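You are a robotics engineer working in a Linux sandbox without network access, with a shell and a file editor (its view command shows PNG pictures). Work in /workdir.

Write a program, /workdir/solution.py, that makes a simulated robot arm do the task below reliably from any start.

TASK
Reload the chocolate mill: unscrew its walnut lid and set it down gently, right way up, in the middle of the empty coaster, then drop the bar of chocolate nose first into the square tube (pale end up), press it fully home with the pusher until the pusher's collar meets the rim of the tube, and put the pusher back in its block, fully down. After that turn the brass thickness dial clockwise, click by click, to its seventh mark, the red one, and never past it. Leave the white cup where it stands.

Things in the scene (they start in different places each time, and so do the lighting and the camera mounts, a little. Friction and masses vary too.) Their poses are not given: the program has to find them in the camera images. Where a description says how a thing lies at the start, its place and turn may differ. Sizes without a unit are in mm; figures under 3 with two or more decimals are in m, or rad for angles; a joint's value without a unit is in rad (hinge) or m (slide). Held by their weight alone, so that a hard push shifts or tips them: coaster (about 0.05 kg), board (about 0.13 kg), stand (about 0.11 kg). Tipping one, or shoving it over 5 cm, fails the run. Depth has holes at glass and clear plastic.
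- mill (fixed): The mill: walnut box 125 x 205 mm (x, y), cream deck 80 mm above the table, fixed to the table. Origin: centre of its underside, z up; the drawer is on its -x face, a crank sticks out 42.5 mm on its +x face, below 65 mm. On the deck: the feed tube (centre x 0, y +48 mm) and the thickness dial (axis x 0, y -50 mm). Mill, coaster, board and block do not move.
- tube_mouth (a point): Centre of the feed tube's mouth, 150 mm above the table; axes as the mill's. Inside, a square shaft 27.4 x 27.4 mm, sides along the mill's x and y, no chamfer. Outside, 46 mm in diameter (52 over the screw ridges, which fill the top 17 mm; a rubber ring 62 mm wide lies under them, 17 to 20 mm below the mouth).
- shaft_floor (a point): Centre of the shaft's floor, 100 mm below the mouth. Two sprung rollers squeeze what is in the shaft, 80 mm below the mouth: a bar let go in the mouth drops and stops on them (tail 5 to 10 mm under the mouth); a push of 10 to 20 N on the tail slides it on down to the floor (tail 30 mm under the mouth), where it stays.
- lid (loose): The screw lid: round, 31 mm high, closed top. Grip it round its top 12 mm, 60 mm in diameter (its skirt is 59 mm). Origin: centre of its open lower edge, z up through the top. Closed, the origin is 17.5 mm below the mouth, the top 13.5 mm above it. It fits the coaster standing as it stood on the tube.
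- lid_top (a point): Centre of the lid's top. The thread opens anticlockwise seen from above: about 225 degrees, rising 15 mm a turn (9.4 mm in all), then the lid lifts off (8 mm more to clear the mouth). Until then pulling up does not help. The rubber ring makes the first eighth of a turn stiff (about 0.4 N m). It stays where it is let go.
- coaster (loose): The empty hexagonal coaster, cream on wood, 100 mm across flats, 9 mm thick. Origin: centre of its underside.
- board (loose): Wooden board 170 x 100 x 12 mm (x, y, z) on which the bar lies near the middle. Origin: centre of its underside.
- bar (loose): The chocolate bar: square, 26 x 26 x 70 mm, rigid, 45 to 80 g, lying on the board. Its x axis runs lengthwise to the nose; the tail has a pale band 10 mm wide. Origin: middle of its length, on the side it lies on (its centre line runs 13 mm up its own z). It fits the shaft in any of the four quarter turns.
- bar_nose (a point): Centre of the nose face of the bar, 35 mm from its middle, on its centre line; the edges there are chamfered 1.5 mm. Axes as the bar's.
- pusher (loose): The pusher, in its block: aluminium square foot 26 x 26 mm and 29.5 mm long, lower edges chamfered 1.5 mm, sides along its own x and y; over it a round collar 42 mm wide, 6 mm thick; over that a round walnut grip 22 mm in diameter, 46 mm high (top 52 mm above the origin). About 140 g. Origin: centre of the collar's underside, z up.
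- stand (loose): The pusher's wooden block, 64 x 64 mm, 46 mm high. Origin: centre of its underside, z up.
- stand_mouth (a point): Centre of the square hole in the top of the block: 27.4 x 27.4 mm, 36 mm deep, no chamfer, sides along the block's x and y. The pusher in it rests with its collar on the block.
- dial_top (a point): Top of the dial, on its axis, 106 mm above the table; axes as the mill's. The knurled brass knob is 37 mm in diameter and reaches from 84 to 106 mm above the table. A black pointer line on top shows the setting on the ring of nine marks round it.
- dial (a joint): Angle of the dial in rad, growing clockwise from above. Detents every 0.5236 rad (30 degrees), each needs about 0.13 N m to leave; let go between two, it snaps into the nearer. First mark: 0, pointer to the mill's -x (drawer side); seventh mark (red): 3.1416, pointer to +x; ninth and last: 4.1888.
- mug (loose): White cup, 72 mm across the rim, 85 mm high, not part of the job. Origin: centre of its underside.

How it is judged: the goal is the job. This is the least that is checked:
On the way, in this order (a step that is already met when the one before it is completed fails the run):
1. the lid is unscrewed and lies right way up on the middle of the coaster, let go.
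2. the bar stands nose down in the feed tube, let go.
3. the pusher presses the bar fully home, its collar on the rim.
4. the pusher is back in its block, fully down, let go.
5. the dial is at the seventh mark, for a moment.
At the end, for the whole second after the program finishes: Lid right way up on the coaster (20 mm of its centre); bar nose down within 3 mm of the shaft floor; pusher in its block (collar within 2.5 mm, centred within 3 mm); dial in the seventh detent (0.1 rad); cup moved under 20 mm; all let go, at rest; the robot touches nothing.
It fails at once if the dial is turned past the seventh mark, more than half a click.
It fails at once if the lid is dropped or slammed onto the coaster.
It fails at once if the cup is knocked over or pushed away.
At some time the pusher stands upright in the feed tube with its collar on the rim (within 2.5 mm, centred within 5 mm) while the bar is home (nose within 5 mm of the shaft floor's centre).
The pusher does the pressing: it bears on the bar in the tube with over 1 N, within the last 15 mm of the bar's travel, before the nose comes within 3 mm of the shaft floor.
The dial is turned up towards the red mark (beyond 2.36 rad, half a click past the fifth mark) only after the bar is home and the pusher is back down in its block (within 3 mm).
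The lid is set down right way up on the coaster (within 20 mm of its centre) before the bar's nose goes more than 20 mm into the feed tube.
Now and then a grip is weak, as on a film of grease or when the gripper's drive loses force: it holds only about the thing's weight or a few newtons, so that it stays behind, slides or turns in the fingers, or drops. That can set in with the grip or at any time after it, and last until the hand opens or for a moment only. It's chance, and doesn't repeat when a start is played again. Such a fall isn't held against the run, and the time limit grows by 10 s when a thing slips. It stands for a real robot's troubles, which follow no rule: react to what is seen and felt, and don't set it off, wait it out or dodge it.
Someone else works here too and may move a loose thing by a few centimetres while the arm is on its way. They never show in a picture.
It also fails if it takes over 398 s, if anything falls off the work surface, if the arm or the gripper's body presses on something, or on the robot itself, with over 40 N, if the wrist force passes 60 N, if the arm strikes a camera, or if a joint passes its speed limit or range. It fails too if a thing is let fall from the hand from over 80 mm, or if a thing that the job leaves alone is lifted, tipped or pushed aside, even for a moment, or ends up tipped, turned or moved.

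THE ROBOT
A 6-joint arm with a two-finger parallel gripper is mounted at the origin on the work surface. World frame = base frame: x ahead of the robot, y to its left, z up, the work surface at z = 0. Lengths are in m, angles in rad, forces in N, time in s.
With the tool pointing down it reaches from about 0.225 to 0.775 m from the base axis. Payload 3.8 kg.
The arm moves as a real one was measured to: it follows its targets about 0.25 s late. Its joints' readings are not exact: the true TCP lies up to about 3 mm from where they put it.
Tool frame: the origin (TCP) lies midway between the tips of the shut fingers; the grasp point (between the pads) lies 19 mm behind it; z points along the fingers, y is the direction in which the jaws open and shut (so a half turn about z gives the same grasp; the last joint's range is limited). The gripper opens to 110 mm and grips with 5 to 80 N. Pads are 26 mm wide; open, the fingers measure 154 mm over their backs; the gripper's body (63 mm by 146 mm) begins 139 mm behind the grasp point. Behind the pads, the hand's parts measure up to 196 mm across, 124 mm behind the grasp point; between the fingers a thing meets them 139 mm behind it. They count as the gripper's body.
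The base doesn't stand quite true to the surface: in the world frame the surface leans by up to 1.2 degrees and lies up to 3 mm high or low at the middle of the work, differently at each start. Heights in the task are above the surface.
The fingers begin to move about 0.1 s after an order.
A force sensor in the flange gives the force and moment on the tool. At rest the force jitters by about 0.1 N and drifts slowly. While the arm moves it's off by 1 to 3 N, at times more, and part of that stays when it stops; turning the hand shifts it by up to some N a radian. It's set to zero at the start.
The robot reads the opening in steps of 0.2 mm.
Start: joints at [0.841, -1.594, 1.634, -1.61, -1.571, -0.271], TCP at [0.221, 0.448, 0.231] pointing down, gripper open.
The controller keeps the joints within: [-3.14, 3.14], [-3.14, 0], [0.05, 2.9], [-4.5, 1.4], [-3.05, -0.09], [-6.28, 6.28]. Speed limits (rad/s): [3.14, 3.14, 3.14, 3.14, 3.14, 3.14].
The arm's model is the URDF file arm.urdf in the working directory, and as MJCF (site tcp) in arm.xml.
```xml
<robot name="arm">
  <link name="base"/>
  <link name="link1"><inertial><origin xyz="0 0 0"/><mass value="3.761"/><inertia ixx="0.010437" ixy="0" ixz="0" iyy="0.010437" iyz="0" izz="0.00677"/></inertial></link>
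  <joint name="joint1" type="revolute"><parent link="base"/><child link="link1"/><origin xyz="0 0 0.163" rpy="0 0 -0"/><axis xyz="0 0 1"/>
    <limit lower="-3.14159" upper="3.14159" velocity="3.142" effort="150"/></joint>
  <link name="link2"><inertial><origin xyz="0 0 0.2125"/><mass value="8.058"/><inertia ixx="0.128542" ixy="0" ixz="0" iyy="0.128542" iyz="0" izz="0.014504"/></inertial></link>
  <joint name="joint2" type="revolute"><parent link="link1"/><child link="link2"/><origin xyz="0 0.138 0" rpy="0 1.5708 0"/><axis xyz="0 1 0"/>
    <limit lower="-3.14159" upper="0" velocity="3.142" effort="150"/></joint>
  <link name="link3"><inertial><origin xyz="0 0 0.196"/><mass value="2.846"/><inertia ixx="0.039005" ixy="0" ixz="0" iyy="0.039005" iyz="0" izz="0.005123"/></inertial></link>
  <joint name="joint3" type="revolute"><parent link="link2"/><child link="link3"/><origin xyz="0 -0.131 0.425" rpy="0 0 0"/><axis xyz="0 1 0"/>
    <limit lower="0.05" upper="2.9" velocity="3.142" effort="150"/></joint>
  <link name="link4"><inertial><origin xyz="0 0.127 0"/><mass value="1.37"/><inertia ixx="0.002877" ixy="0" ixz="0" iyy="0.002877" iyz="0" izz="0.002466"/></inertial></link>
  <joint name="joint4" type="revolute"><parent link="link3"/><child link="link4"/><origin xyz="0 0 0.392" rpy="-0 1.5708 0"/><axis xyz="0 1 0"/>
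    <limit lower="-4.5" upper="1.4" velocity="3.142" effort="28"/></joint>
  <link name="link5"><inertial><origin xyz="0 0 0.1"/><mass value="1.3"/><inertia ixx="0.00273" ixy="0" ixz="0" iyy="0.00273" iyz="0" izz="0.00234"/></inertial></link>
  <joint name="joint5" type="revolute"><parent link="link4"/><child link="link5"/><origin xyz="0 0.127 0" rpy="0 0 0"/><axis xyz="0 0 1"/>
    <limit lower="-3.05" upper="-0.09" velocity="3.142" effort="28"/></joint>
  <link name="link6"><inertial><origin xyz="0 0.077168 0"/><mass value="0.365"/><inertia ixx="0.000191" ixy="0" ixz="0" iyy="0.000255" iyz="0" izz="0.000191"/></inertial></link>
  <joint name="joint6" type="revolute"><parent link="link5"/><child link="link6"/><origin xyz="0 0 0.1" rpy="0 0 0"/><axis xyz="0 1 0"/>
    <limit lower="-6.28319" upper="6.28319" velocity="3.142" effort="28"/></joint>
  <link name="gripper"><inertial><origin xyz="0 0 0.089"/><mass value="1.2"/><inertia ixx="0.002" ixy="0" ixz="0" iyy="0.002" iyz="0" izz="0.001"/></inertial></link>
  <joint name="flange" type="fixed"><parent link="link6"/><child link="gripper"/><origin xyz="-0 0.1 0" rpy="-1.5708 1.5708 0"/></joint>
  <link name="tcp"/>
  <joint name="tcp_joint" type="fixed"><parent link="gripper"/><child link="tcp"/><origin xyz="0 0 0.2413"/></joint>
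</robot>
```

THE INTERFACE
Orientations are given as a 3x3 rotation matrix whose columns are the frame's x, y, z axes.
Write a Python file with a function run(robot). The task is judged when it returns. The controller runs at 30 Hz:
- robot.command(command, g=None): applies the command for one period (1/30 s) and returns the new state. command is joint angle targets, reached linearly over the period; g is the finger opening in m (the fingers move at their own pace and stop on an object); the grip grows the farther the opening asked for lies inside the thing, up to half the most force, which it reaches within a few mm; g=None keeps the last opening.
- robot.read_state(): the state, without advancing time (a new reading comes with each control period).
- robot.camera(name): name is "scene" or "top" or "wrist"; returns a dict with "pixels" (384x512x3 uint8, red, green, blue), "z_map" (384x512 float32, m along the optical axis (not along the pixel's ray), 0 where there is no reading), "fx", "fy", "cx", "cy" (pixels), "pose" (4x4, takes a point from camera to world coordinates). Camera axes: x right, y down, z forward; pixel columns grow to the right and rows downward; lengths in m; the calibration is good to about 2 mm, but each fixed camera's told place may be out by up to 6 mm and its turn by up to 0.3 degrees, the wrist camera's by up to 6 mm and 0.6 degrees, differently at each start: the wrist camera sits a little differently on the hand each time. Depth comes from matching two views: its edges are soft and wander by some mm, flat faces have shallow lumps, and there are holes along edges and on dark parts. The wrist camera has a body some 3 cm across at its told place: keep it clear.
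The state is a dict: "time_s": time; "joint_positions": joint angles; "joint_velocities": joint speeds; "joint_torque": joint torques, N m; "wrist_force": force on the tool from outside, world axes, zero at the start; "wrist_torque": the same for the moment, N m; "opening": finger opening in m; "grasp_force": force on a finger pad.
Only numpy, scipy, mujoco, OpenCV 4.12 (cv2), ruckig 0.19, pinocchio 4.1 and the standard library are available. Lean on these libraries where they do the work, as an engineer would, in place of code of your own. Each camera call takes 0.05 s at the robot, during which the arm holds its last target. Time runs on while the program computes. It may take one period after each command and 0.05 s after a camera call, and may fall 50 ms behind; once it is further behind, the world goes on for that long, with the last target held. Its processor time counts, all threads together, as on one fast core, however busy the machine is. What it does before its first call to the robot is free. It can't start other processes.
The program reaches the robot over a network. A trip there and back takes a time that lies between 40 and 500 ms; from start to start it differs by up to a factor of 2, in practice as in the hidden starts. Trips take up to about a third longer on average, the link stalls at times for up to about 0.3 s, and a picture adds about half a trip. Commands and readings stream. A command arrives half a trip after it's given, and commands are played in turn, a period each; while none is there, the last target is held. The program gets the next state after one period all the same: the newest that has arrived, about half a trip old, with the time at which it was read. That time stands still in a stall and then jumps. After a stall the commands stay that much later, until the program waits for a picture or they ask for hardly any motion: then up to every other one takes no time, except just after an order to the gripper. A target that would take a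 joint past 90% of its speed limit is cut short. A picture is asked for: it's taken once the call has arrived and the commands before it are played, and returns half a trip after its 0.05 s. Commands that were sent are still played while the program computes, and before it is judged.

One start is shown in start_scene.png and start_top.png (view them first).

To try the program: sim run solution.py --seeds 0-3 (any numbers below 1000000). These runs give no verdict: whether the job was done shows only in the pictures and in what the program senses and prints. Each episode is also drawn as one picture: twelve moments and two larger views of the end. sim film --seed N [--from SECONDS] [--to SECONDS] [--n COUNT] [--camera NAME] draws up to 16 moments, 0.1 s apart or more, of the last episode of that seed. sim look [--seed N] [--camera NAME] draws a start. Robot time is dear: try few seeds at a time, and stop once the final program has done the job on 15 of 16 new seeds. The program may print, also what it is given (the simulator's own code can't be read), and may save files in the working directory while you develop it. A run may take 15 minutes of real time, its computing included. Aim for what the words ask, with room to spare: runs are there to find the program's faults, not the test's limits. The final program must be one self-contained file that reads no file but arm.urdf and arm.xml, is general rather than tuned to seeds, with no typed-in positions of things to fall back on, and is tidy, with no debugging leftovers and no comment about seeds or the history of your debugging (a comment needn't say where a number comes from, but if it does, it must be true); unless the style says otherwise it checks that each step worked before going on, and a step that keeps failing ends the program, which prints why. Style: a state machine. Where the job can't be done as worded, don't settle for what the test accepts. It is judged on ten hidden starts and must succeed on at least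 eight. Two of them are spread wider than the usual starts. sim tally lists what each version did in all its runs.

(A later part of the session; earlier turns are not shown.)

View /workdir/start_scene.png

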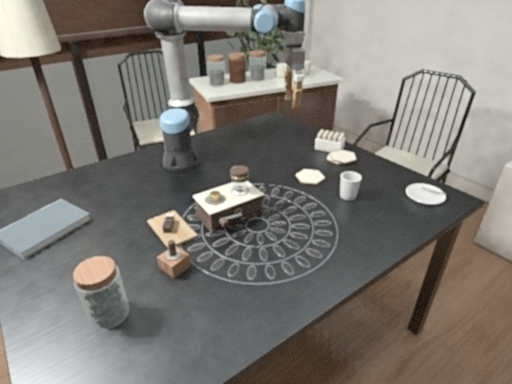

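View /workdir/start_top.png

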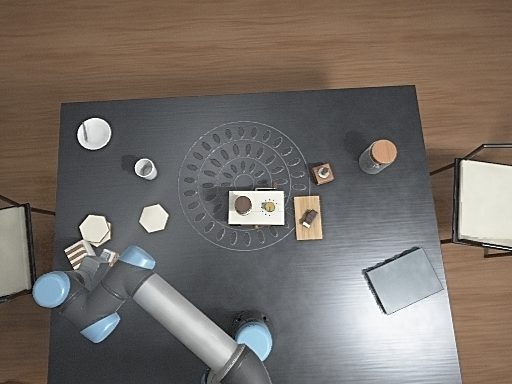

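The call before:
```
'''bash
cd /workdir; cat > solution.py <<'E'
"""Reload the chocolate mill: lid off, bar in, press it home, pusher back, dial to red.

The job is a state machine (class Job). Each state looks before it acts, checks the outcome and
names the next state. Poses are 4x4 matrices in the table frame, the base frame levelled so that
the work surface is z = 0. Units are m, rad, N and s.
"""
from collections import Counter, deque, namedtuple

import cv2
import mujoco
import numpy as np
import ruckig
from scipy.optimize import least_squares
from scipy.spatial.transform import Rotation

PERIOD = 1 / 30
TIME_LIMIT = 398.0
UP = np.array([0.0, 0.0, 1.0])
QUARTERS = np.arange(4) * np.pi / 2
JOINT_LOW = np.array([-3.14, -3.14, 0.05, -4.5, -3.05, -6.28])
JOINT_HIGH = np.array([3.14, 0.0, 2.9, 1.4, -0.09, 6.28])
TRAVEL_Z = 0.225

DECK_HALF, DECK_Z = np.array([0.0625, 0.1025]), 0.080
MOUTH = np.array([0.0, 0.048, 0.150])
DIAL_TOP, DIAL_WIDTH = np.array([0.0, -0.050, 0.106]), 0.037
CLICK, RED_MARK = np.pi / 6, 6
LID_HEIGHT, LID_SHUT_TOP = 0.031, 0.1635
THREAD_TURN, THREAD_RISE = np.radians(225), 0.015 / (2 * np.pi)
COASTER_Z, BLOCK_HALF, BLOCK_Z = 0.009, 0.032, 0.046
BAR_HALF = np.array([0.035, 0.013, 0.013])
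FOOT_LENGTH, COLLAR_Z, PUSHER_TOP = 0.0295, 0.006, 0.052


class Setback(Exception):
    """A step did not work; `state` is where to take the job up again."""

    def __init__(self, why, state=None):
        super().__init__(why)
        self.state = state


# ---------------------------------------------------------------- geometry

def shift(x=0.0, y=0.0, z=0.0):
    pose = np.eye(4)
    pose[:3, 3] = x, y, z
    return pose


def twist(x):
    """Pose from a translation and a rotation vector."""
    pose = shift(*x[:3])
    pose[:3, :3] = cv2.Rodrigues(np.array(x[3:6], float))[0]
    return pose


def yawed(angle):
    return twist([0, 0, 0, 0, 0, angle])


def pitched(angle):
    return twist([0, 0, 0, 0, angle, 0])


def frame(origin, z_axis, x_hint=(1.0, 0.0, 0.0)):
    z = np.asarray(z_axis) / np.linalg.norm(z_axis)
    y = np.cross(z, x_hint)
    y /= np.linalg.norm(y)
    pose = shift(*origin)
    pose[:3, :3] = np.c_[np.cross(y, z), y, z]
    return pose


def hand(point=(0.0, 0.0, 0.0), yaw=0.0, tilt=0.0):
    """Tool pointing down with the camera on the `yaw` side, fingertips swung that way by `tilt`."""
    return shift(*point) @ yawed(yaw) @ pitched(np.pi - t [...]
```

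        evidence = Evidence(view, shape, prior @ twist(x * spread), reach, points)
        x = least_squares(lambda x: np.r_[evidence.residuals(prior @ twist(x * spread), view.pose), x],
                          x, max_nfev=25, ftol=1e-5).x
    return prior @ twist(x * spread), evidence


def good_edges(evidence, pose):
    return int((np.abs(evidence.errors(pose, evidence.view.pose)[0]) < 2).sum())


def match(shape, pose, points):
    """Share of the points that lie on the shape."""
    return np.mean(np.abs(shape.distance(apply(inv(pose), points))) < 0.002)


def level_top_view(shot):
    """The table frame as the top camera sees it, and the picture in that frame."""
    view = View(shot, shot["pose"])
    points = thin(view.points[view.valid & (np.abs(view.height) < 0.04)], 15000)
    plane, inside = fit_plane(points, np.ones(len(points), bool), 0.008)
    plane, _ = fit_plane(points, inside, 0.004)
    table = frame(plane[:3, 2] * (plane[:3, 2] @ plane[:3, 3]), plane[:3, 2])
    return table, View(shot, inv(table) @ shot["pose"])


def best_blob(view, mask, size, peak):
    """Pose of the patch most like a rectangle of `size` whose highest part stands `peak` high."""
    best, least = None, 1.0
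    for blob in view.blobs(mask, 30):
        centre, length, width, angle = fit_rectangle(view.points[blob])
        if np.hypot(*centre[:2]) > 0.9:
            continue
        within = cv2.fillConvexPoly(np.zeros(mask.shape, np.uint8),
                                    cv2.convexHull(cv2.findNonZero(blob.astype(np.uint8))), 1) > 0
        top = np.sort(cv2.medianBlur(view.height.astype(np.float32), 3)[within & view.valid])[-8]
        misfit = max(abs(length - size[0]) / (0.012 + 0.1 * size[0]),
                     abs(width - size[1]) / (0.012 + 0.1 * size[1]),
                     abs(top - peak) / (0.008 + 0.15 * peak))
        if misfit < least:
            best, least = shift(*centre) @ yawed(angle), misfit
    return best


def find_mill(view):
    pose = best_blob(view, view.valid & (np.abs(view.height - DECK_Z) < 0.008),
                     2 * DECK_HALF[::-1], LID_SHUT_TOP)
    if pose is None:
        return None
    lid = view.points[view.around(pose[:3, 3], 0.1) & (np.abs(view.height - LID_SHUT_TOP) < 0.015)]
    tube_side = np.sign(np.median(apply(inv(pose), lid)[:, 0]))
    return pose @ yawed(-tube_side * np.pi / 2)


def find_coaster(view):
    """The single coaster: pale, and lower than the stack of spare ones."""
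    low = view.valid & (view.height > 0.0) & (view.height < 0.018)
    best, least = None, 1.0
    for share in (0.45, 0.7):
        dark, bright = np.percentile(view.grey[view.valid & (np.abs(view.height) < 0.1)], (30, 99.5))
        for blob in view.blobs(low & (view.grey > dark + share * (bright - dark)), 200):
            points = view.points[blob]
            centre, length, width, _ = fit_rectangle(points)
            misfit = max(abs(length - 0.110) / 0.018, abs(width - 0.098) / 0.015,
                         abs(np.median(points[:, 2]) - COASTER_Z) / 0.005)
            if misfit < least:
                best, least = shift(*centre), misfit
    return best


def find_things(view):
    smooth = cv2.medianBlur(view.height.astype(np.float32), 3)
    return {"mill": find_mill(view),
            "coaster": find_coaster(view),
            "block": best_blob(view, view.valid & (smooth > 0.035), (0.066, 0.066), BLOCK_Z + PUSHER_TOP),
            "bar": best_blob(view, view.valid & (smooth > 0.028), (0.070, 0.026), 0.040)}


def read_dial(view, mill):
    """Angle of the pointer, clockwise from the first mark."""
    angles = np.radians(np.arange(0, 360, 2))
    spokes = np.linspace(0.005, 0.014, 10)[:, None, None] * np.c_[-np.cos(angles), np.sin(angles), 0 * angles]
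    pixels, _ = view.project(apply(mill, spokes.reshape(-1, 3) + DIAL_TOP))
    shade = view.sample(view.grey, pixels.reshape(10, -1, 2)).mean(0)
    darkness = np.median(shade) - shade
    if darkness.max() < 0.25 * np.median(shade):
        raise Setback("the dial's pointer does not show")
    weight = np.maximum(darkness - darkness.max() / 2, 0)
    weight *= np.abs(wrap(angles - angles[darkness.argmax()])) < 0.4
    return wrap(np.angle(weight @ np.exp(1j * angles)) - 2.0) + 2.0


# ---------------------------------------------------------------- the arm

class Arm:
    """Kinematics, moves, guarded moves, gripper and wrist camera."""

    def __init__(self, robot):
        self.model = mujoco.MjModel.from_xml_path("arm.xml")
        self.data = mujoco.MjData(self.model)
        self.robot = robot
        self.state = robot.read_state()
        self.q = np.array(self.state["joint_positions"])
        self.home = self.q.copy()
        self.opening = 0.11
        self.from_base = np.eye(4)
        self.mount_error = np.eye(4)
        self.forces = deque([self.state["wrist_force"]], 9)
        self.stale = 0

    def fk(self, q):
        self.data.qpos[:] = q
        mujoco.mj_kinematics(self.model, self.data)
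        pose = shift(*self.data.site_xpos[0])
        pose[:3, :3] = self.data.site_xmat[0].reshape(3, 3)
        return self.from_base @ pose

    def ik(self, pose, q):
        """Joint angles near q that reach the pose within the limits, or None."""
        q, jacobian = np.array(q), np.zeros((6, 6))
        to_base = self.from_base[:3, :3].T
        for _ in range(40):
            now = self.fk(q)
            turn = Rotation.from_matrix(pose[:3, :3] @ now[:3, :3].T).as_rotvec()
            error = np.r_[to_base @ (pose[:3, 3] - now[:3, 3]), to_base @ turn]
            if np.abs(error).max() < 1e-5:
                return q if (q > JOINT_LOW + 0.02).all() and (q < JOINT_HIGH - 0.02).all() else None
            mujoco.mj_comPos(self.model, self.data)
            mujoco.mj_jacSite(self.model, self.data, jacobian[:3], jacobian[3:], 0)
            step = np.linalg.solve(jacobian.T @ jacobian + 1e-5 * np.eye(6), jacobian.T @ error)
            q += step * min(1, 0.3 / np.abs(step).max())
        return None

    def posture(self, pose, wrist=None):
        """Elbow-up joint angles for a pose, with the last joint as near `wrist` as may be."""
        base = heading(pose[:3, 3] - 0.3 * pose[:3, 2]) - 0.3
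        q = self.ik(pose, [base, -1.5, 1.7, -1.77, -1.57, wrap(base - heading(pose[:3, 1]) + np.pi / 2)])
        if q is not None:
            wrist = np.clip(self.q[5], -1.5, 1.5) if wrist is None else wrist
            q[5] = wrist + wrap(q[5] - wrist)
        return q

    def self_clearance(self, q):
        """Room between the wrist, hand and camera and the arm's own column and long links."""
        tool = self.fk(q)
        at, axes = apply(self.from_base, self.data.xpos), self.from_base[:3, :3] @ self.data.xmat.reshape(-1, 3, 3)
        links = [(at[0], at[1] + 0.06 * UP, 0.075), (at[1], at[2] + 0.06 * axes[2][:, 1], 0.065),
                 (at[2], at[2] + 0.425 * axes[2][:, 2], 0.06)]
        room = min(np.linalg.norm(np.linspace(a, b, 15) - at[6], axis=1).min() - r - 0.06 for a, b, r in links)
        for a, b, radius in links + [(at[3], at[4], 0.05)]:
            room = min(room, hand_distance(apply(inv(tool), np.linspace(a, b, 15)), 0.08).min() - radius)
        return room

    def reaches(self, pose):
        q = self.posture(pose)
        return q is not None and q[2] > 0.3 and -2.75 < q[4] < -0.4 and self.self_clearance(q) > 0.02

    @property
    def target(self):
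        return self.fk(self.q)

    @property
    def tool(self):
        return self.fk(self.state["joint_positions"])

    @property
    def force(self):
        return np.median(list(self.forces)[-3:], axis=0)

    def step(self, q=None):
        if q is not None:
            self.q = q
        before = self.state["time_s"]
        self.state = self.robot.command(self.q, self.opening)
        self.stale = self.stale + 1 if self.state["time_s"] == before else 0
        if not self.stale:
            self.forces.append(self.state["wrist_force"])

    def step_to(self, pose):
        q = self.ik(pose, self.q)
        if q is None:
            raise Setback("a pose is out of reach")
        self.step(q)

    def wait(self, done, longest):
        for _ in range(int(longest / PERIOD)):
            self.step()
            if done():
                return True
        return False

    def pause(self, seconds):
        self.wait(lambda: False, seconds)

    def settle(self):
        """Wait until the readings have caught up with the target, or stand still under load."""
        self.wait(lambda: np.abs(self.state["joint_positions"] - self.q).max() < 4e-4, 1.4)

    def tare(self):
        self.settle()
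        self.pause(0.25)
        return np.mean(self.forces, axis=0)

    def follow(self, path, length, speed, spin, watch=None):
        """Play a joint path smoothly; `watch` may cut it short by returning True."""
        knots = np.linspace(0, 1, len(path))
        sweep = np.abs(np.diff(path, axis=0)).max() * (len(path) - 1)
        rate = 1 / max(length / speed, sweep / spin, 0.1)
        plan, profile = ruckig.InputParameter(1), ruckig.Trajectory(1)
        plan.current_position, plan.target_position = [0.0], [1.0]
        plan.max_velocity, plan.max_acceleration, plan.max_jerk = [rate], [rate * 3], [rate * 20]
        ruckig.Ruckig(1).calculate(plan, profile)
        for t in np.arange(PERIOD, profile.duration + PERIOD, PERIOD):
            s = profile.at_time(min(t, profile.duration))[0][0]
            self.step(np.array([np.interp(s, knots, joint) for joint in path.T]))
            if watch and watch():
                return False
        return True

    def move(self, pose, speed=0.25, spin=1.5, q_end=None, watch=None):
        """Move the TCP along a straight line while the hand turns the way the joints do."""
        q_end = self.ik(pose, self.q) if q_end is None else q_end
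        if q_end is None:
            raise Setback("a pose is out of reach")
        line = np.linspace(self.target[:3, 3], pose[:3, 3], 25)
        path = []
        for q, point in zip(np.linspace(self.q, q_end, 25), line):
            between = self.fk(q)
            on_line = shift(*(point - between[:3, 3])) @ between
            path.append(self.ik(on_line, q))
            if path[-1] is None:
                if between[2, 3] < point[2] - 0.01:
                    raise Setback("no safe path to a pose")
                path[-1] = q
        return self.follow(np.array(path), np.linalg.norm(line[-1] - line[0]), speed, spin, watch)

    def travel(self, pose, height=TRAVEL_Z, wrist=None, speed=0.35, watch=None):
        """Go up to `height`, across, and down to the pose."""
        start = self.target
        above = raised(pose, max(height - pose[2, 3], 0))
        q_above = self.posture(above, wrist)
        if q_above is None:
            raise Setback("a pose is out of reach")
        if start[2, 3] < height - 0.002:
            self.move(raised(start, height - start[2, 3]), speed, watch=watch)
        self.move(above, speed, q_end=q_above, watch=watch)
        if pose[2, 3] < height:
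            self.move(pose, min(speed, 0.25), watch=watch)

    def feel(self, rise, speed, limit, zero, yielding=False):
        """Creep up or down by `rise` until the force against the motion passes `limit`.

        Returns whether it met something; if so the hand is back where it felt it.
        When `yielding`, the hand also drifts the way it is pushed sideways.
        """
        pose, sense, gone, waited = self.target, np.sign(rise), 0.0, 0.0
        while waited < 1.2:
            force = self.force - zero
            if -sense * force[2] > limit or np.linalg.norm(force[:2]) > 25:
                pose[2, 3] = self.tool[2, 3]
                self.step_to(pose)
                return True
            if gone >= abs(rise):
                waited += PERIOD
                if abs(self.tool[2, 3] - pose[2, 3]) < 0.0003:
                    break
            elif self.stale < 3:
                gone += speed * PERIOD
                pose[2, 3] += sense * speed * PERIOD
            if yielding and not self.stale:
                pose[:2, 3] += (force[:2] - np.clip(force[:2], -2, 2)) * 7e-5 * PERIOD
            self.step_to(pose)
        return False

    def set_opening(self, opening):
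        self.opening = opening
        self.wait(lambda: abs(self.state["opening"] - opening) < 0.002, 2.5)

    def grip(self, width):
        """Close on a thing; whether it is there and firmly held."""
        self.opening = width - 0.012
        self.wait(lambda: self.state["grasp_force"] > 30, 2.0)
        self.pause(0.2)
        return self.state["grasp_force"] > 25 and abs(self.state["opening"] - width + 0.003) < 0.004

    @property
    def empty(self):
        return self.state["opening"] < self.opening + 0.002 and self.state["grasp_force"] < 2

    def look(self):
        self.settle()
        shot = self.robot.camera("wrist")
        self.step()
        return View(shot, self.from_base @ shot["pose"] @ self.mount_error, self.tool, self.state["opening"])


# ---------------------------------------------------------------- the job

class Job:
    """The state machine. A state returns the next one, or raises Setback to go back."""

    TRIES = 5
    ON_TABLE = (0.004, 0.004, 0.003, 0.002, 0.002, 0.05)
    IN_JAWS = (0.005, 1e-4, 0.005, 1e-3, 0.05, 1e-3)

    def __init__(self, robot):
        self.arm = Arm(robot)
        self.first_top = self.top = None
        self.top_offset = np.eye(4)
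        self.mill = self.coaster = self.block = None
        self.poses = {}
        self.held = self.in_hand = None
        self.pressed = False
        self.setbacks = Counter()

    def run(self):
        state = self.survey
        while state is not None:
            now = self.arm.state["time_s"]
            print(f"{now:6.1f} s  {state.__name__}")
            try:
                state = state()
            except Setback as setback:
                print(f"{self.arm.state['time_s']:6.1f} s  {state.__name__}: {setback}")
                self.setbacks[state.__name__] += 1
                if self.setbacks[state.__name__] >= self.TRIES:
                    print(f"Giving up: {state.__name__} failed {self.TRIES} times, last because {setback}.")
                    return
                state = setback.state or state
        print("The job is done.")

    # ------------------------------------------------------------ helpers

    def overview(self):
        """Swing the arm out of the way and take the top picture."""
        arm = self.arm
        aside = arm.home + (0.5, 0, 0, 0, 0, 0)
        aside[5] = np.clip(arm.q[5], -2, 2)
        start = arm.target
        if start[2, 3] < TRAVEL_Z:
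            arm.move(raised(start, TRAVEL_Z - start[2, 3]))
        upright = aside.copy()
        upright[0] = arm.q[0]
        arm.move(arm.fk(upright), 0.35, q_end=upright)
        arm.follow(np.array([upright, aside]), 0, 1, 1.2)
        arm.pause(0.3)
        shot = arm.robot.camera("top")
        table, view = level_top_view(shot)
        self.top = View(shot, self.top_offset @ view.pose)
        return table

    def look_down(self, point, distance=0.30, height=TRAVEL_Z):
        """A picture from straight above a point, with the hand on the robot's side of it."""
        yaw = heading(point)
        back = 0.072 * np.array([np.cos(yaw), np.sin(yaw), 0])
        if np.hypot(*point[:2]) < 0.36:
            yaw, back = yaw + np.pi, -back
        pose = hand(point - back + (distance - 0.22) * UP, yaw)
        while pose[2, 3] < TRAVEL_Z and self.room(pose, self.arm.opening, self.obstacles()) < 0.04:
            pose = raised(pose, 0.02)
        self.arm.travel(pose, height)
        return self.arm.look()

    def obstacles(self, view=None, spare=None):
        """Points on and under what stands on the table, but for the (shape, pose) `spare`."""
        points = self.top.points[self.top.valid & (self.top.height > 0.02) & (self.top.height < 0.19)]
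        if view is not None:
            if spare:
                points = points[flat_distance(points, spare[1][:3, 3]) > 0.09]
            close = view.valid & (view.height > 0.018) & (view.height < 0.17) & (view.depth > 0.235)
            close = cv2.erode(close.astype(np.uint8), np.ones((3, 3), np.uint8)) > 0
            points = np.vstack([points, thin(view.points[close], 4000)])
        points = np.vstack([points[points[:, 2] > drop + 0.018] - drop * UP for drop in np.arange(0, 0.15, 0.025)])
        if spare:
            points = points[spare[0].distance(apply(inv(spare[1]), points)) > 0.008]
        return points

    @staticmethod
    def room(pose, opening, obstacles):
        near = obstacles[flat_distance(obstacles, pose[:3, 3]) < 0.3]
        if len(near) < 4:
            return np.inf
        return np.partition(hand_distance(apply(inv(pose), near), opening), 3)[3]

    def choose(self, options, opening, obstacles):
        """The first (tool pose, ...) that is in reach and has ample room, else the roomiest."""
        best, most = None, 0.002
        for option in options:
            pose = option[0]
            room = self.room(pose, opening, obstacles)
            if room > most and self.arm.reaches(pose) and self.arm.reaches(raised(pose, TRAVEL_Z - pose[2, 3])):
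                best, most = option, room
                if room > 0.015:
                    break
        return best

    def nearest_first(self, options):
        now = self.arm.target
        return sorted(options, key=lambda option: gap(option[0], now)[1])

    def loose_points(self, view, shape, near, radius):
        """Mask of the patch closest to `near` that is no fixture and no other thing of the job."""
        mask = view.around(near, radius) & (view.height > 0.017)
        points = view.points[mask]
        others = [(mill_distance, self.mill), (block_distance, self.block)]
        others += [(other.distance, self.poses[other.name]) for other in (LID, PUSHER)
                   if other is not shape and other.name in self.poses]
        mask[mask] = np.min([distance(apply(inv(pose), points)) for distance, pose in others], axis=0) > 0.004
        return min(view.blobs(mask, 200), default=None,
                   key=lambda blob: flat_distance(np.median(view.points[blob], axis=0), near))

    def take(self, shape, pose, retry):
        if not self.arm.grip(shape.width):
            self.arm.set_opening(shape.width + 0.025)
            raise Setback(f"no firm grip on the {shape.name}", retry)
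        self.held, self.in_hand = shape, inv(self.arm.tool) @ pose

    def let_go(self):
        self.poses[self.held.name] = self.arm.tool @ self.in_hand
        self.arm.set_opening(self.held.width + 0.02)
        self.held = None

    def seeker(self, shape):
        return {"lid": self.find_lid, "bar": self.find_bar, "pusher": self.find_pusher}[shape.name]

    def lose(self, why):
        shape = self.held
        self.let_go()
        raise Setback(f"the {shape.name} {why}", self.seeker(shape))

    def watch_hold(self):
        if self.arm.empty:
            self.lose("slipped out of the hand")

    def check_hold(self, view):
        """Measure how the held thing lies in the fingers; returns how far it has moved in them."""
        self.watch_hold()
        shape, expected = self.held, view.tool @ self.in_hand
        points = view.points[view.around(view.tool[:3, 3], 0.09) & (view.height > 0.016)]
        local = apply(inv(view.tool), points)
        points = points[(np.abs(local[:, 1]) < shape.width / 2 - 0.003)
                        & (np.linalg.norm(local, axis=1) < 0.075)
                        & (mill_distance(apply(inv(self.mill), points)) > 0.004)
                        & (block_distance(apply(inv(self.block), points)) > 0.004)]
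        if len(points) < 60:
            self.lose("is not seen in the hand")
        pose, _ = refine(view, shape, expected, self.IN_JAWS, points=points)
        if match(shape, pose, points) < 0.8:
            bare = shape._replace(rim=NO_RIM)
            starts = [view.tool @ pitched(angle) @ self.in_hand for angle in np.radians(range(-75, 76, 25))]
            starts += [raised(start, -0.012) for start in starts]
            wide = np.multiply(self.IN_JAWS, (4, 1, 4, 1, 8, 1))
            pose = max((refine(view, bare, start, wide, (0,), thin(points, 100))[0] for start in starts),
                       key=lambda pose: match(shape, pose, points) - 0.02 * gap(pose, expected)[1])
            pose, _ = refine(view, shape, pose, self.IN_JAWS, points=points)
        self.in_hand = inv(view.tool) @ pose
        print("   hold", shape.name, len(points), round(match(shape, pose, points), 2), np.round((inv(expected) @ pose)[:3, 3] * 1000, 1), np.degrees(gap(pose, expected)[1]).round(1))  # DEBUG
        return gap(pose, expected)

    def holding_at(self, pose):
        """Tool pose that puts the held thing at `pose`."""
        return pose @ inv(self.in_hand)

    def sight_mill(self, view, spread=(0.003, 0.003, 0.003, 0.002, 0.002, 0.004)):
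        """The mill as seen from where the arm is now, which cancels the arm's own error there."""
        pose, evidence = refine(view, MILL, self.mill, spread, (7, 3, 2))
        print("   mill", good_edges(evidence, pose), np.round((inv(self.mill) @ pose @ shift(*MOUTH))[:3, 3] * 1000 - MOUTH * 1000, 1))  # DEBUG
        return pose if good_edges(evidence, pose) > 20 and gap(pose, self.mill)[0] < 0.008 else self.mill

    def sight_block(self, view):
        points = view.points[view.around(self.block[:3, 3], 0.09) & (np.abs(view.height - BLOCK_Z) < 0.004)]
        if len(points) > 300:
            points = points[flat_distance(points, np.median(points, axis=0)) < 0.06]
        if len(points) < 300:
            raise Setback("the block is not where it was")
        centre, _, _, angle = fit_rectangle(points)
        pose, evidence = refine(view, BLOCK, shift(*centre) @ yawed(angle), self.ON_TABLE)
        print("   block", good_edges(evidence, pose), np.round(pose[:3, 3] * 1000, 1), np.degrees(heading(pose[:3, 0])).round(1) % 90)  # DEBUG
        if good_edges(evidence, pose) < 25:
            raise Setback("the block's outline does not show")
        self.block = pose

    def tail_depth(self, view):
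        """How far under the mouth the top of what is in the shaft lies, and whether it is pale."""
        local = apply(inv(self.mill), view.points) - MOUTH
        inside = view.valid & (np.abs(local[..., :2]) < 0.008).all(2)
        if inside.sum() < 40:
            return np.inf, False
        deck = view.valid & (np.abs(local[..., 2] + MOUTH[2] - DECK_Z) < 0.003)
        return -np.median(local[inside][:, 2]), np.median(view.grey[inside]) > 0.45 * np.median(view.grey[deck])

    def search(self, shape, locate):
        """Look for a thing where it was last known, then wherever the top picture has changed."""
        self.arm.opening = 0.09
        last = self.poses[shape.name][:3, 3].copy()
        found = None
        if shape.distance(apply(inv(self.poses[shape.name]), self.arm.target[None, :3, 3]))[0] < 0.02:
            self.arm.move(raised(self.arm.target, 0.05), 0.1)
        for place in self.places(last):
            view = self.look_down(place)
            found = locate(view, place)
            if found is not None:
                self.poses[shape.name] = found
                return view
        raise Setback(f"the {shape.name} is nowhere to be seen")

    def places(self, last):
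        yield last
        self.overview()
        top, first = self.top, self.first_top
        risen = top.valid & first.valid & (top.height - first.height > 0.012) & (top.height < 0.18)
        spots = [np.median(top.points[blob], axis=0) for blob in top.blobs(risen, 25)]
        spots = [spot for spot in spots if 0.25 < np.hypot(*spot[:2]) < 0.82]
        yield from sorted(spots, key=lambda spot: flat_distance(spot, last))[:3]

    # ------------------------------------------------------------ finding the way about

    def survey(self):
        self.arm.from_base = inv(self.overview())
        found = find_things(self.top)
        missing = [name for name, pose in found.items() if pose is None]
        if missing:
            raise Setback("cannot find the " + " or the ".join(missing))
        self.first_top = self.top
        self.mill, self.coaster, self.block = found["mill"], found["coaster"], found["block"]
        self.poses = {"bar": raised(found["bar"], 0.025), "pusher": raised(self.block, BLOCK_Z)}
        print("   ", {k: np.round(v[:2, 3], 3).tolist() for k, v in found.items()})  # DEBUG
        return self.calibrate

    def calibrate(self):
        """Fit the wrist camera's mount and the mill's pose together, from four views of the deck."""
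        arm, evidence = self.arm, []
        arm.opening = 0.11
        for x, y, yaw in ((0.05, 0.0, np.pi), (0.0, -0.03, np.pi / 2), (-0.05, -0.05, 0.0), (-0.05, 0.06, 0.0)):
            arm.travel(self.mill @ hand((x, y, TRAVEL_Z), yaw), TRAVEL_Z - 0.01, wrist=-1.0)
            view = arm.look()
            deck = view.blobs(view.around(self.mill[:3, 3], 0.16) & (np.abs(view.height - DECK_Z) < 0.013), 5000)
            if not deck:
                raise Setback("the deck is not in the wrist picture", self.survey)
            points = view.points[deck[0]]
            centre, _, _, angle = fit_rectangle(points)
            turn = wrap(2 * (angle - heading(self.mill[:3, 1]))) / 2
            guess = shift(*centre[:2], np.median(points[:, 2]) - DECK_Z) @ yawed(heading(self.mill[:3, 0]) + turn)
            pose, seen = refine(view, MILL, guess, (0.01, 0.01, 0.01, 0.03, 0.03, 0.05), (6, 3, 2))
            evidence.append(seen)

        spread = np.array([0.01, 0.01, 0.01, 0.02, 0.02, 0.02, 0.004, 0.004, 0.004, 0.01, 0.01, 0.01])

        def unpack(x):
            return pose @ twist((x * spread)[:6]), twist((x * spread)[6:])

        def residuals(x, robust):
            mill, mount = unpack(x)
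            return np.concatenate([x] + [e.residuals(mill, e.view.pose @ mount) if robust else
                                         np.concatenate(e.errors(mill, e.view.pose @ mount)) for e in evidence])

        x = least_squares(residuals, np.zeros(12), args=(False,), loss="soft_l1", max_nfev=15).x
        x = least_squares(residuals, x, args=(True,), max_nfev=15).x
        mill, mount = unpack(x)
        scatter = [np.median(np.abs(e.errors(mill, e.view.pose @ mount)[0])) for e in evidence]
        print("   calib", np.round(x * spread * 1000, 1), np.round(scatter, 2), [len(e.rim) for e in evidence])  # DEBUG
        if not np.max(scatter) < 1.5:
            raise Setback("the views of the deck disagree")
        arm.mount_error = arm.mount_error @ mount
        table = frame(mill[:3, 2] * (mill[:3, 2] @ mill[:3, 3]), mill[:3, 2])
        arm.from_base = inv(table) @ arm.from_base
        mill = inv(table) @ mill
        correction = shift(*(mill - self.mill)[:2, 3])
        self.top_offset = correction @ self.top_offset
        self.top.points = apply(correction, self.top.points)
        self.mill, self.coaster, self.block = mill, correction @ self.coaster, correction @ self.block
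        self.poses = {name: correction @ pose for name, pose in self.poses.items()}
        return self.touch_lid

    def touch_lid(self):
        """Touch the lid's top: views from above cannot tell how far the camera is from the fingertips."""
        arm = self.arm
        arm.opening = 0.0
        arm.travel(self.mill @ hand((*MOUTH[:2], LID_SHUT_TOP + 0.011)), 0.2, wrist=0.0)
        view = arm.look()
        top = view.around(apply(self.mill, MOUTH), 0.025) & (np.abs(view.height - LID_SHUT_TOP) < 0.003)
        if top.sum() < 200:
            raise Setback("the lid is not on the tube", self.survey)
        seen = np.median(view.height[top])
        touched = arm.feel(-0.022, 0.003, 3.0, arm.tare())
        error = arm.target[2, 3] + 0.0004 - seen
        arm.move(raised(arm.target, 0.015))
        print("   touch", touched, round(error * 1000, 1), round(seen * 1000, 1))  # DEBUG
        if not touched or abs(error) > 0.009:
            raise Setback("the lid's top was not felt near where it is seen")
        arm.mount_error = arm.mount_error @ inv(view.pose) @ raised(view.pose, error)
        arm.from_base = raised(arm.from_base, -error)
        self.poses["lid"] = self.mill @ shift(*MOUTH[:2], seen - LID_HEIGHT)
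        return self.unscrew_lid

    # ------------------------------------------------------------ the lid

    def locate_lid(self, view, near):
        blob = self.loose_points(view, LID, near, 0.1)
        if blob is None:
            return None
        face, length, width, _ = top_face(view.points[blob])
        if not 0.054 < width <= length < 0.068:
            return None
        return face @ shift(z=-LID_HEIGHT)

    def find_lid(self):
        view = self.search(LID, self.locate_lid)
        lid = self.poses["lid"]
        if flat_distance(lid[:3, 3], apply(self.mill, MOUTH)) < 0.005 and lean(lid) < 0.1:
            return self.unscrew_lid
        if flat_distance(lid[:3, 3], self.coaster[:3, 3]) < 0.008 and abs(lid[2, 3] - COASTER_Z) < 0.003:
            return self.find_bar
        turns = [lid @ yawed(yaw) for yaw in np.arange(12) * np.pi / 6]
        options = self.nearest_first([(turn @ hand((0, 0, LID_HEIGHT - 0.018)), turn) for turn in turns])
        option = self.choose(options, 0.08, self.obstacles(view, (LID, lid)))
        if option is None:
            raise Setback("there is no room to grip the lid")
        arm = self.arm
        arm.opening = 0.08
        arm.travel(raised(option[0], 0.03), arm.target[2, 3])
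        arm.move(option[0], 0.05)
        arm.settle()
        self.take(LID, option[1], self.find_lid)
        return self.place_lid

    def unscrew_lid(self):
        arm = self.arm
        arm.set_opening(0.085)
        base = self.poses["lid"][2, 3]
        lid = self.mill @ shift(*MOUTH[:2], base)
        grasp = lid @ hand((0, 0, LID_HEIGHT - 0.019))
        arm.travel(raised(grasp, 0.03), grasp[2, 3] + 0.03, wrist=1.5)
        arm.move(grasp, 0.06)
        zero = arm.tare()
        self.take(LID, lid, self.find_lid)
        turned = np.clip((base + LID_HEIGHT - LID_SHUT_TOP - 0.001) / THREAD_RISE, 0, THREAD_TURN)
        path = [arm.q]
        for angle in np.linspace(0, THREAD_TURN - turned + 0.45, 30)[1:]:
            path.append(arm.ik(lid @ shift(z=angle * THREAD_RISE) @ yawed(angle) @ inv(lid) @ grasp, path[-1]))
        if not arm.follow(np.array(path), 0, 1, 0.9, lambda: abs(arm.force[2] - zero[2]) > 20):
            self.lose("binds on its thread")
        if arm.feel(0.004, 0.003, 7.0, arm.tare()):
            self.lose("is still on its thread")
        if self.check_hold(arm.look())[0] > 0.003:
            self.lose("slipped while it was turned")
        return self.place_lid

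    def sight_coaster(self, view):
        mask = view.around(self.coaster[:3, 3], 0.11) & (np.abs(view.height - COASTER_Z) < 0.004)
        for blob in view.blobs(mask, 2000):
            points = view.points[blob]
            centre, radius = cv2.minEnclosingCircle((points[:, :2] * 1000).astype(np.float32))
            if abs(radius - 58) < 5:
                return shift(centre[0] / 1000, centre[1] / 1000, np.median(points[:, 2]) - COASTER_Z)
        return None

    def place_lid(self):
        arm = self.arm
        lid = arm.target @ self.in_hand
        clear = max(arm.target[2, 3] + MOUTH[2] + 0.014 - lid[2, 3], arm.target[2, 3])
        arm.move(raised(arm.target, clear - arm.target[2, 3]), 0.08, watch=self.watch_hold)
        seats = [shift(*self.coaster[:2, 3], COASTER_Z) @ yawed(yaw) for yaw in np.arange(12) * np.pi / 6]
        options = self.nearest_first([(self.holding_at(seat), seat) for seat in seats])
        obstacles = self.obstacles()
        option = self.choose(options, 0.11, obstacles[flat_distance(obstacles, self.coaster[:3, 3]) > 0.06])
        if option is None:
            raise Setback("there is no room for the hand over the coaster")
        tool, seat = option
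        arm.travel(raised(tool, 0.10) @ shift(0.06), clear, speed=0.25, watch=self.watch_hold)
        view = arm.look()
        self.check_hold(view)
        coaster = self.sight_coaster(view)
        if coaster is None:
            raise Setback("the coaster is not where it was")
        self.coaster = coaster
        seat[:3, 3] = coaster[:3, 3] + COASTER_Z * UP
        arm.travel(raised(self.holding_at(seat), 0.025), arm.target[2, 3], speed=0.15, watch=self.watch_hold)
        self.check_hold(arm.look())
        arm.move(raised(self.holding_at(seat), 0.003), 0.03, watch=self.watch_hold)
        landed = arm.feel(-0.008, 0.002, 2.5, arm.tare())
        print("   landed", landed, ((arm.target @ self.in_hand)[2, 3] - seat[2, 3]) * 1000)  # DEBUG
        arm.pause(0.3)
        self.let_go()
        return self.find_lid

    # ------------------------------------------------------------ the bar

    def locate_bar(self, view, near):
        """The bar lying on a side (z up), or standing on an end."""
        blob = self.loose_points(view, BAR, near, 0.13)
        if blob is None:
            return None
        face, length, width, inside = top_face(view.points[blob])
        shade = view.grey[blob][inside]
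        if not 0.021 < width < 0.032:
            return None
        if length < 0.033:
            pale = np.median(shade) > 130
            return face @ shift(z=-BAR_HALF[0]) @ pitched(np.pi / 2 if pale else -np.pi / 2)
        if not 0.063 < length < 0.078:
            return None
        along = apply(inv(face), view.points[blob][inside])[:, 0]
        tail_ahead = np.median(shade[along > length / 2 - 0.009]) > np.median(shade[along < 0.009 - length / 2])
        return face @ shift(z=-BAR_HALF[2]) @ yawed(np.pi if tail_ahead else 0)

    def find_bar(self):
        view = self.search(BAR, self.locate_bar)
        self.bar_obstacles = self.obstacles(view, (BAR, self.poses["bar"]))
        return self.grip_bar

    def bar_grasps(self, bar):
        """Grasps leaning towards the tail, so that the hand leans as much when the nose is down."""
        for tilt in np.radians((45, 38, 31, 25)):
            for roll in QUARTERS:
                side = bar @ twist([0, 0, 0, roll, 0, 0])
                tool = side @ hand((-0.008, 0, 0.001), 0, tilt)
                if tool[2, 2] < -0.55:
                    yield tool, side

    def grip_bar(self):
        arm, bar = self.arm, self.poses["bar"]
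        option = self.choose(self.bar_grasps(bar), 0.055, self.bar_obstacles)
        if option is None:
            raise Setback("there is no room to grip the bar", self.find_bar)
        tool, bar = option
        grasp = inv(bar) @ tool
        print("   bar", np.round(bar[:3, 3], 3), np.degrees(heading(bar[:3, 0])).round(), np.degrees(np.pi - lean(tool)).round())  # DEBUG
        arm.opening = 0.055
        arm.travel(raised(tool, 0.035), max(tool[2, 3] + 0.13, 0.17))
        view = arm.look()
        seen = self.locate_bar(view, bar[:3, 3])
        if seen is not None:
            seen = min((seen @ twist([0, 0, 0, roll, 0, 0]) for roll in QUARTERS), key=lambda pose: gap(pose, bar)[1])
            print("   bar seen", np.round((inv(bar) @ seen)[:3, 3] * 1000, 1), np.degrees(gap(seen, bar)[1]).round(1))  # DEBUG
        if seen is None or gap(seen, bar)[0] > 0.008 or gap(seen, bar)[1] > 0.15:
            raise Setback("the bar has been moved", self.find_bar)
        bar[:3, 3] = seen[:3, 3]
        arm.move(raised(bar @ grasp, 0.03), 0.05)
        arm.move(bar @ grasp, 0.04)
        arm.settle()
        self.take(BAR, bar, self.find_bar)
        arm.move(raised(arm.target, 0.015), 0.04, watch=self.watch_hold)
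        moved, turned = self.check_hold(arm.look())
        if moved > 0.004 or turned > 0.12:
            arm.feel(-0.015, 0.004, 3.0, arm.tare())
            self.lose("slipped as it was lifted")
        return self.insert_bar

    def insert_bar(self):
        arm = self.arm
        nose_down = shift(*MOUTH + BAR_HALF[0] * UP)
        seats = [nose_down @ yawed(yaw) @ pitched(np.pi / 2) for yaw in QUARTERS]
        options = self.nearest_first([(self.holding_at(self.mill @ seat), seat) for seat in seats])
        option = self.choose(options, 0.05, np.zeros((0, 3)))
        if option is None:
            raise Setback("the tube is out of reach with this grip")
        tool, seat = option
        arm.travel(raised(tool, 0.02), tool[2, 3] + 0.02, speed=0.25, watch=self.watch_hold)
        view = arm.look()
        self.check_hold(view)
        mill = self.sight_mill(view)
        tips = apply(inv(self.in_hand), np.array([[0.013, 0, 0], [-0.013, 0, 0]]))
        depth = min(BAR_HALF[0] - tips[:, 0].max() - 0.007, 0.026)
        arm.move(raised(self.holding_at(mill @ seat), 0.003), 0.03, watch=self.watch_hold)
        zero = arm.tare()
        if arm.feel(-0.008, 0.003, 6.0, zero, True) or arm.feel(0.005 - depth, 0.006, 8.0, zero, True):
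            print("   blocked", arm.force - zero, (arm.target @ self.in_hand)[2, 3] - 0.185)  # DEBUG
            arm.move(raised(self.holding_at(mill @ seat), 0.02), 0.03)
            raise Setback("the bar does not go into the shaft")
        print("   in", np.round(arm.force - zero, 1))  # DEBUG
        self.let_go()
        arm.pause(0.3)
        arm.move(raised(arm.target, 0.05), 0.1)
        return self.check_bar

    def check_bar(self):
        depth, pale = self.tail_depth(self.look_down(apply(self.mill, MOUTH), 0.27))
        print("   tail", depth, pale)  # DEBUG
        if not -0.002 < depth < 0.035:
            raise Setback("the bar is not in the shaft", self.find_bar)
        if not pale:
            raise Setback("the bar's pale end is not up")
        return self.find_pusher

    # ------------------------------------------------------------ the pusher

    def locate_pusher(self, view, near):
        """The pusher standing in the block or in the tube."""
        if flat_distance(near, self.block[:3, 3]) < 0.05:
            self.sight_block(view)
        for socket in (self.block @ shift(z=BLOCK_Z), self.mill @ shift(*MOUTH)):
            points = view.points[view.around(socket[:3, 3], 0.018) & (view.height > socket[2, 3] + 0.045)]
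            if len(points) > 150:
                top = points[np.abs(points[:, 2] - np.percentile(points[:, 2], 70)) < 0.002].mean(0)
                guess = socket.copy()
                guess[:3, 3] = top - PUSHER_TOP * socket[:3, 2]
                pose = refine(view, PUSHER, guess, (0.002, 0.002, 0.002, 0.003, 0.003, 1e-6), (3, 2))[0]
                print("   pusher", np.round((inv(socket) @ pose)[:3, 3] * 1000, 1), np.round((inv(socket) @ guess)[:3, 3] * 1000, 1))  # DEBUG
                return pose
        return None

    def find_pusher(self):
        arm = self.arm
        view = self.search(PUSHER, self.locate_pusher)
        pusher = self.poses["pusher"]
        offset = (inv(self.block) @ pusher)[:3, 3] - BLOCK_Z * UP
        if self.pressed and np.hypot(*offset[:2]) < 0.0025 and abs(offset[2]) < 0.0018:
            return self.check_home
        turns = [pusher @ yawed(yaw) for yaw in QUARTERS]
        options = self.nearest_first([(turn @ hand((0, 0, COLLAR_Z + 0.003)), turn) for turn in turns])
        obstacles = self.obstacles(view, (PUSHER, pusher))
        option = self.choose(options, 0.045, obstacles[flat_distance(obstacles, pusher[:3, 3]) > 0.05])
        if option is None:
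            raise Setback("there is no room to grip the pusher")
        tool, pusher = option
        arm.opening = 0.045
        arm.travel(raised(tool, 0.055), arm.target[2, 3])
        seen = self.locate_pusher(arm.look(), pusher[:3, 3] + 1)
        if seen is None or gap(seen, pusher)[0] > 0.003:
            raise Setback("the pusher has been moved")
        arm.move(tool, 0.06)
        zero = arm.tare()
        self.take(PUSHER, pusher, self.find_pusher)
        return self.lift_pusher

    def lift_pusher(self):
        arm = self.arm
        zero = arm.tare()
        if arm.feel(0.012, 0.01, 15.0, zero, True):
            self.lose("is stuck")
        if self.check_hold(arm.look())[0] > 0.004:
            self.lose("slipped as it was lifted")
        arm.move(raised(arm.target, 0.035), 0.05, watch=self.watch_hold)
        return self.return_pusher if self.pressed else self.press_bar

    def enter(self, socket, zero):
        """Ease the pusher's foot into a square hole."""
        arm = self.arm
        if arm.feel(-0.007, 0.003, 6.0, zero, True):
            print("   blocked", arm.force - zero, (inv(socket) @ arm.target @ self.in_hand)[:3, 3])  # DEBUG
            arm.move(raised(arm.target, 0.02), 0.03)
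            raise Setback("the pusher's foot does not go into the hole")

    def collar_gap(self, socket):
        return (self.arm.target @ self.in_hand)[2, 3] - socket[2, 3]

    def press_bar(self):
        arm = self.arm
        seats = [shift(*MOUTH) @ yawed(yaw) for yaw in QUARTERS]
        tool, seat = self.nearest_first([(self.holding_at(self.mill @ seat), seat) for seat in seats])[0]
        arm.travel(raised(tool, FOOT_LENGTH + 0.018), tool[2, 3] + FOOT_LENGTH + 0.018, speed=0.25, watch=self.watch_hold)
        view = arm.look()
        self.check_hold(view)
        socket = self.sight_mill(view) @ seat
        arm.move(raised(self.holding_at(socket), FOOT_LENGTH + 0.003), 0.03, watch=self.watch_hold)
        zero = arm.tare()
        self.enter(socket, zero)
        jammed = arm.feel(0.001 - self.collar_gap(socket), 0.005, 30.0, zero, True)
        print("   pressing", jammed, np.round(arm.force - zero, 1), self.collar_gap(socket))  # DEBUG
        landed = arm.feel(-0.012, 0.0015, 28.0, zero, True)
        print("   pressed", landed, np.round(arm.force - zero, 1), self.collar_gap(socket))  # DEBUG
        view = arm.look()
        self.check_hold(view)
        left = (view.tool @ self.in_hand)[2, 3] - socket[2, 3]
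        print("   left", left, np.round(arm.force - zero, 1))  # DEBUG
        if left > 0.0012:
            self.lose(f"stopped with its collar {left * 1000:.1f} mm above the rim")
        self.pressed = True
        return self.lift_pusher

    def return_pusher(self):
        arm = self.arm
        seats = [shift(z=BLOCK_Z) @ yawed(yaw) for yaw in QUARTERS]
        options = self.nearest_first([(self.holding_at(self.block @ seat), seat) for seat in seats])
        obstacles = self.obstacles()
        option = self.choose(options, 0.045, obstacles[flat_distance(obstacles, self.block[:3, 3]) > 0.06])
        if option is None:
            raise Setback("there is no room for the hand over the block")
        tool, seat = option
        before = self.block @ seat
        arm.travel(raised(tool, 0.10) @ shift(0.065), 0.21, speed=0.25, watch=self.watch_hold)
        self.sight_block(arm.look())
        socket = min((self.block @ seat for seat in seats), key=lambda pose: gap(pose, before)[1])
        arm.travel(raised(self.holding_at(socket), FOOT_LENGTH + 0.018), arm.target[2, 3], speed=0.15, watch=self.watch_hold)
        self.check_hold(arm.look())
        arm.move(raised(self.holding_at(socket), FOOT_LENGTH + 0.003), 0.03, watch=self.watch_hold)
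        zero = arm.tare()
        self.enter(socket, zero)
        if not arm.feel(0.003 - self.collar_gap(socket), 0.008, 8.0, zero, True):
            arm.feel(-0.008, 0.002, 4.0, zero, True)
        print("   returned", np.round(arm.force - zero, 1), self.collar_gap(socket))  # DEBUG
        self.let_go()
        return self.find_pusher

    def check_home(self):
        depth, _ = self.tail_depth(self.look_down(apply(self.mill, MOUTH), 0.27))
        print("   tail", depth)  # DEBUG
        if depth < 0.0275:
            self.pressed = False
            raise Setback("the bar is not fully home", self.find_pusher)
        return self.turn_dial

    # ------------------------------------------------------------ the dial

    def turn_dial(self):
        arm = self.arm
        arm.opening = DIAL_WIDTH + 0.018
        axis = self.mill @ shift(*DIAL_TOP)
        grasp = axis @ hand((0, 0, -0.016))
        arm.travel(raised(grasp, 0.07), 0.18, wrist=0.0)
        angle = read_dial(arm.look(), self.mill)
        mark = round(angle / CLICK)
        print("   dial", angle / CLICK)  # DEBUG
        if abs(angle - mark * CLICK) > 0.15 or mark > RED_MARK:
            raise Setback(f"the dial reads {np.degrees(angle):.0f} degrees")
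        if mark == RED_MARK:
            return self.finish
        arm.move(grasp, 0.08)
        arm.settle()
        firm = arm.grip(DIAL_WIDTH)
        while firm and mark < RED_MARK:
            mark += 1
            arm.move(axis @ yawed(angle - mark * CLICK) @ inv(axis) @ arm.target, spin=0.8)
            angle = read_dial(arm.look(), self.mill)
            print("   dial", angle / CLICK)  # DEBUG
            firm = abs(angle - mark * CLICK) < 0.2
        arm.set_opening(DIAL_WIDTH + 0.018)
        arm.move(raised(arm.target, 0.07), 0.15)
        if not firm:
            raise Setback("the dial slipped in the fingers")
        return self.turn_dial

    def finish(self):
        self.arm.move(raised(self.arm.target, 0.05))
        self.arm.settle()
        return None


def run(robot):
    cv2.setNumThreads(1)
    Job(robot).run()
E
cat > dev.py <<'E'
import pickle, time, traceback, os
exec(open('solution.py').read())
class Rec:
    def __init__(s,r): s.r=r; s.log=[]; s.pics=[]
    def read_state(s): return s.r.read_state()
    def command(s,q,g=None):
        st=s.r.command(q,g); s.log.append((np.array(q),g,st)); return st
    def camera(s,n):
        c=s.r.camera(n); a=s.job.arm; s.pics.append(dict(c,name=n,i=len(s.log),t=a.state['time_s'],fb=a.from_base.copy(),me=a.mount_error.copy(),mill=s.job.mill,block=s.job.block,in_hand=s.job.in_hand)); return c
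def run(robot):
    cv2.setNumThreads(1); np.set_printoptions(suppress=True,linewidth=200)
    r=Rec(robot); r.job=globals().get('TestJob',Job)(r)
    try: r.job.run()
    except Exception: traceback.print_exc(file=__import__('sys').stdout)
    finally:
        n='d/r%08d.pkl'%(time.time()*100%1e8); print('saved',n); pickle.dump((r.pics,r.log),open(n,'wb'))
E
python - <<'E'
exec(open('/workdir/solution.py').read())
import pickle,time
o=pickle.load(open('/workdir/d/p0.pkl','rb'));t=time.time();T,v=level_top_view(o['top']);print({k:None if p is None else p[:2,3] for k,p in find_things(v).items()},time.time()-t)
E
time sim run dev.py --seeds 0
```

```text
{'mill': array([ 0.64343372, -0.03964326]), 'coaster': array([0.4469877 , 0.30263968]), 'block': array([ 0.61941962, -0.33544409]), 'bar': array([ 0.4181441 , -0.17236771])} 0.19263124465942383
seed 0: ran (123.66 s, 0.1 s of it while the program computed)
  peaks (forces smoothed over 0.04 s; joint_speed as a share of its limit): {'wrist_N': 15.47, 'joint_speed': 0.47}
  printed:
       0.0 s  survey
        {'mill': [0.645, -0.041], 'coaster': [0.447, 0.304], 'block': [0.621, -0.333], 'bar': [0.416, -0.174]}
       1.6 s  calibrate
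       calib [ 3.8 -0.5  0.4 -7.3 -2.8 -9.5 -2.8 -2.9 -0.6  3.5  5.6 11. ] [0.28 0.2  0.33 0.26] [90, 95, 81, 96]
      17.0 s  touch_lid
       touch True -1.0 163.2
      26.2 s  unscrew_lid
       hold lid 6597 0.99 [-0.2 -0.1 -1.6] 0.5
      40.7 s  place_lid
       hold lid 6729 0.98 [ 0.9  0.  -0.1] 0.1
       hold lid 6825 0.96 [0.2 0.  0. ] 0.1
       landed True -0.3909536063957282
      55.9 s  find_lid
      63.6 s  find_bar
      69.1 s  grip_bar
       bar [ 0.414 -0.175  0.025] 22.0 45.0
       bar seen [-0.4 -0.4  0.4] 1.3
       hold bar 3182 0.98 [ 0.6 -0.  -0.2] 0.1
      80.4 s  insert_bar
       hold bar 2971 0.99 [ 0.  -0.   0.1] 0.5
       mill 40 [ 0.2 -3.6 -0.1]
       blocked [-0.23240863  1.443092    6.91036761] -0.0006062917803875134
      91.2 s  insert_bar: the bar does not go into the shaft
      91.2 s  insert_bar
       hold bar 3075 0.99 [-0.  -0.  -0.1] 0.2
       mill 41 [ 0.2 -3.6  0. ]
       blocked [-0.03551078  1.11087938  7.0226368 ] -0.0005564767894709333
      99.0 s  insert_bar: the bar does not go into the shaft
      99.0 s  insert_bar
       hold bar 3045 0.99 [ 0.1 -0.   0.1] 0.2
       mill 39 [ 0.2 -3.4  0. ]
       blocked [0.12803103 0.69281493 6.76641181] -0.0005937205842586613
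     106.6 s  insert_bar: the bar does not go into the shaft
     106.6 s  insert_bar
       hold bar 3028 0.99 [ 0. -0.  0.] 0.3
       mill 39 [ 0.2 -3.6 -0.1]
       blocked [-0.32059039  0.91736423  6.40215681] -0.0006164540104898752
     114.2 s  insert_bar: the bar does not go into the shaft
     114.2 s  insert_bar
       hold bar 2920 0.99 [-0. -0. -0.] 0.3
       mill 41 [ 0.1 -3.5 -0. ]
       blocked [-0.37255087  0.51165154  7.37867306] -0.0006402399198653375
     121.9 s  insert_bar: the bar does not go into the shaft
    Giving up: insert_bar failed 5 times, last because the bar does not go into the shaft.
    saved d/r21814126.pkl
seed 0 drawn, picture: /workdir/pics/film_5_0.png
1 run

real	5m33.973s
user	0m0.057s
sys	0m0.004s
```

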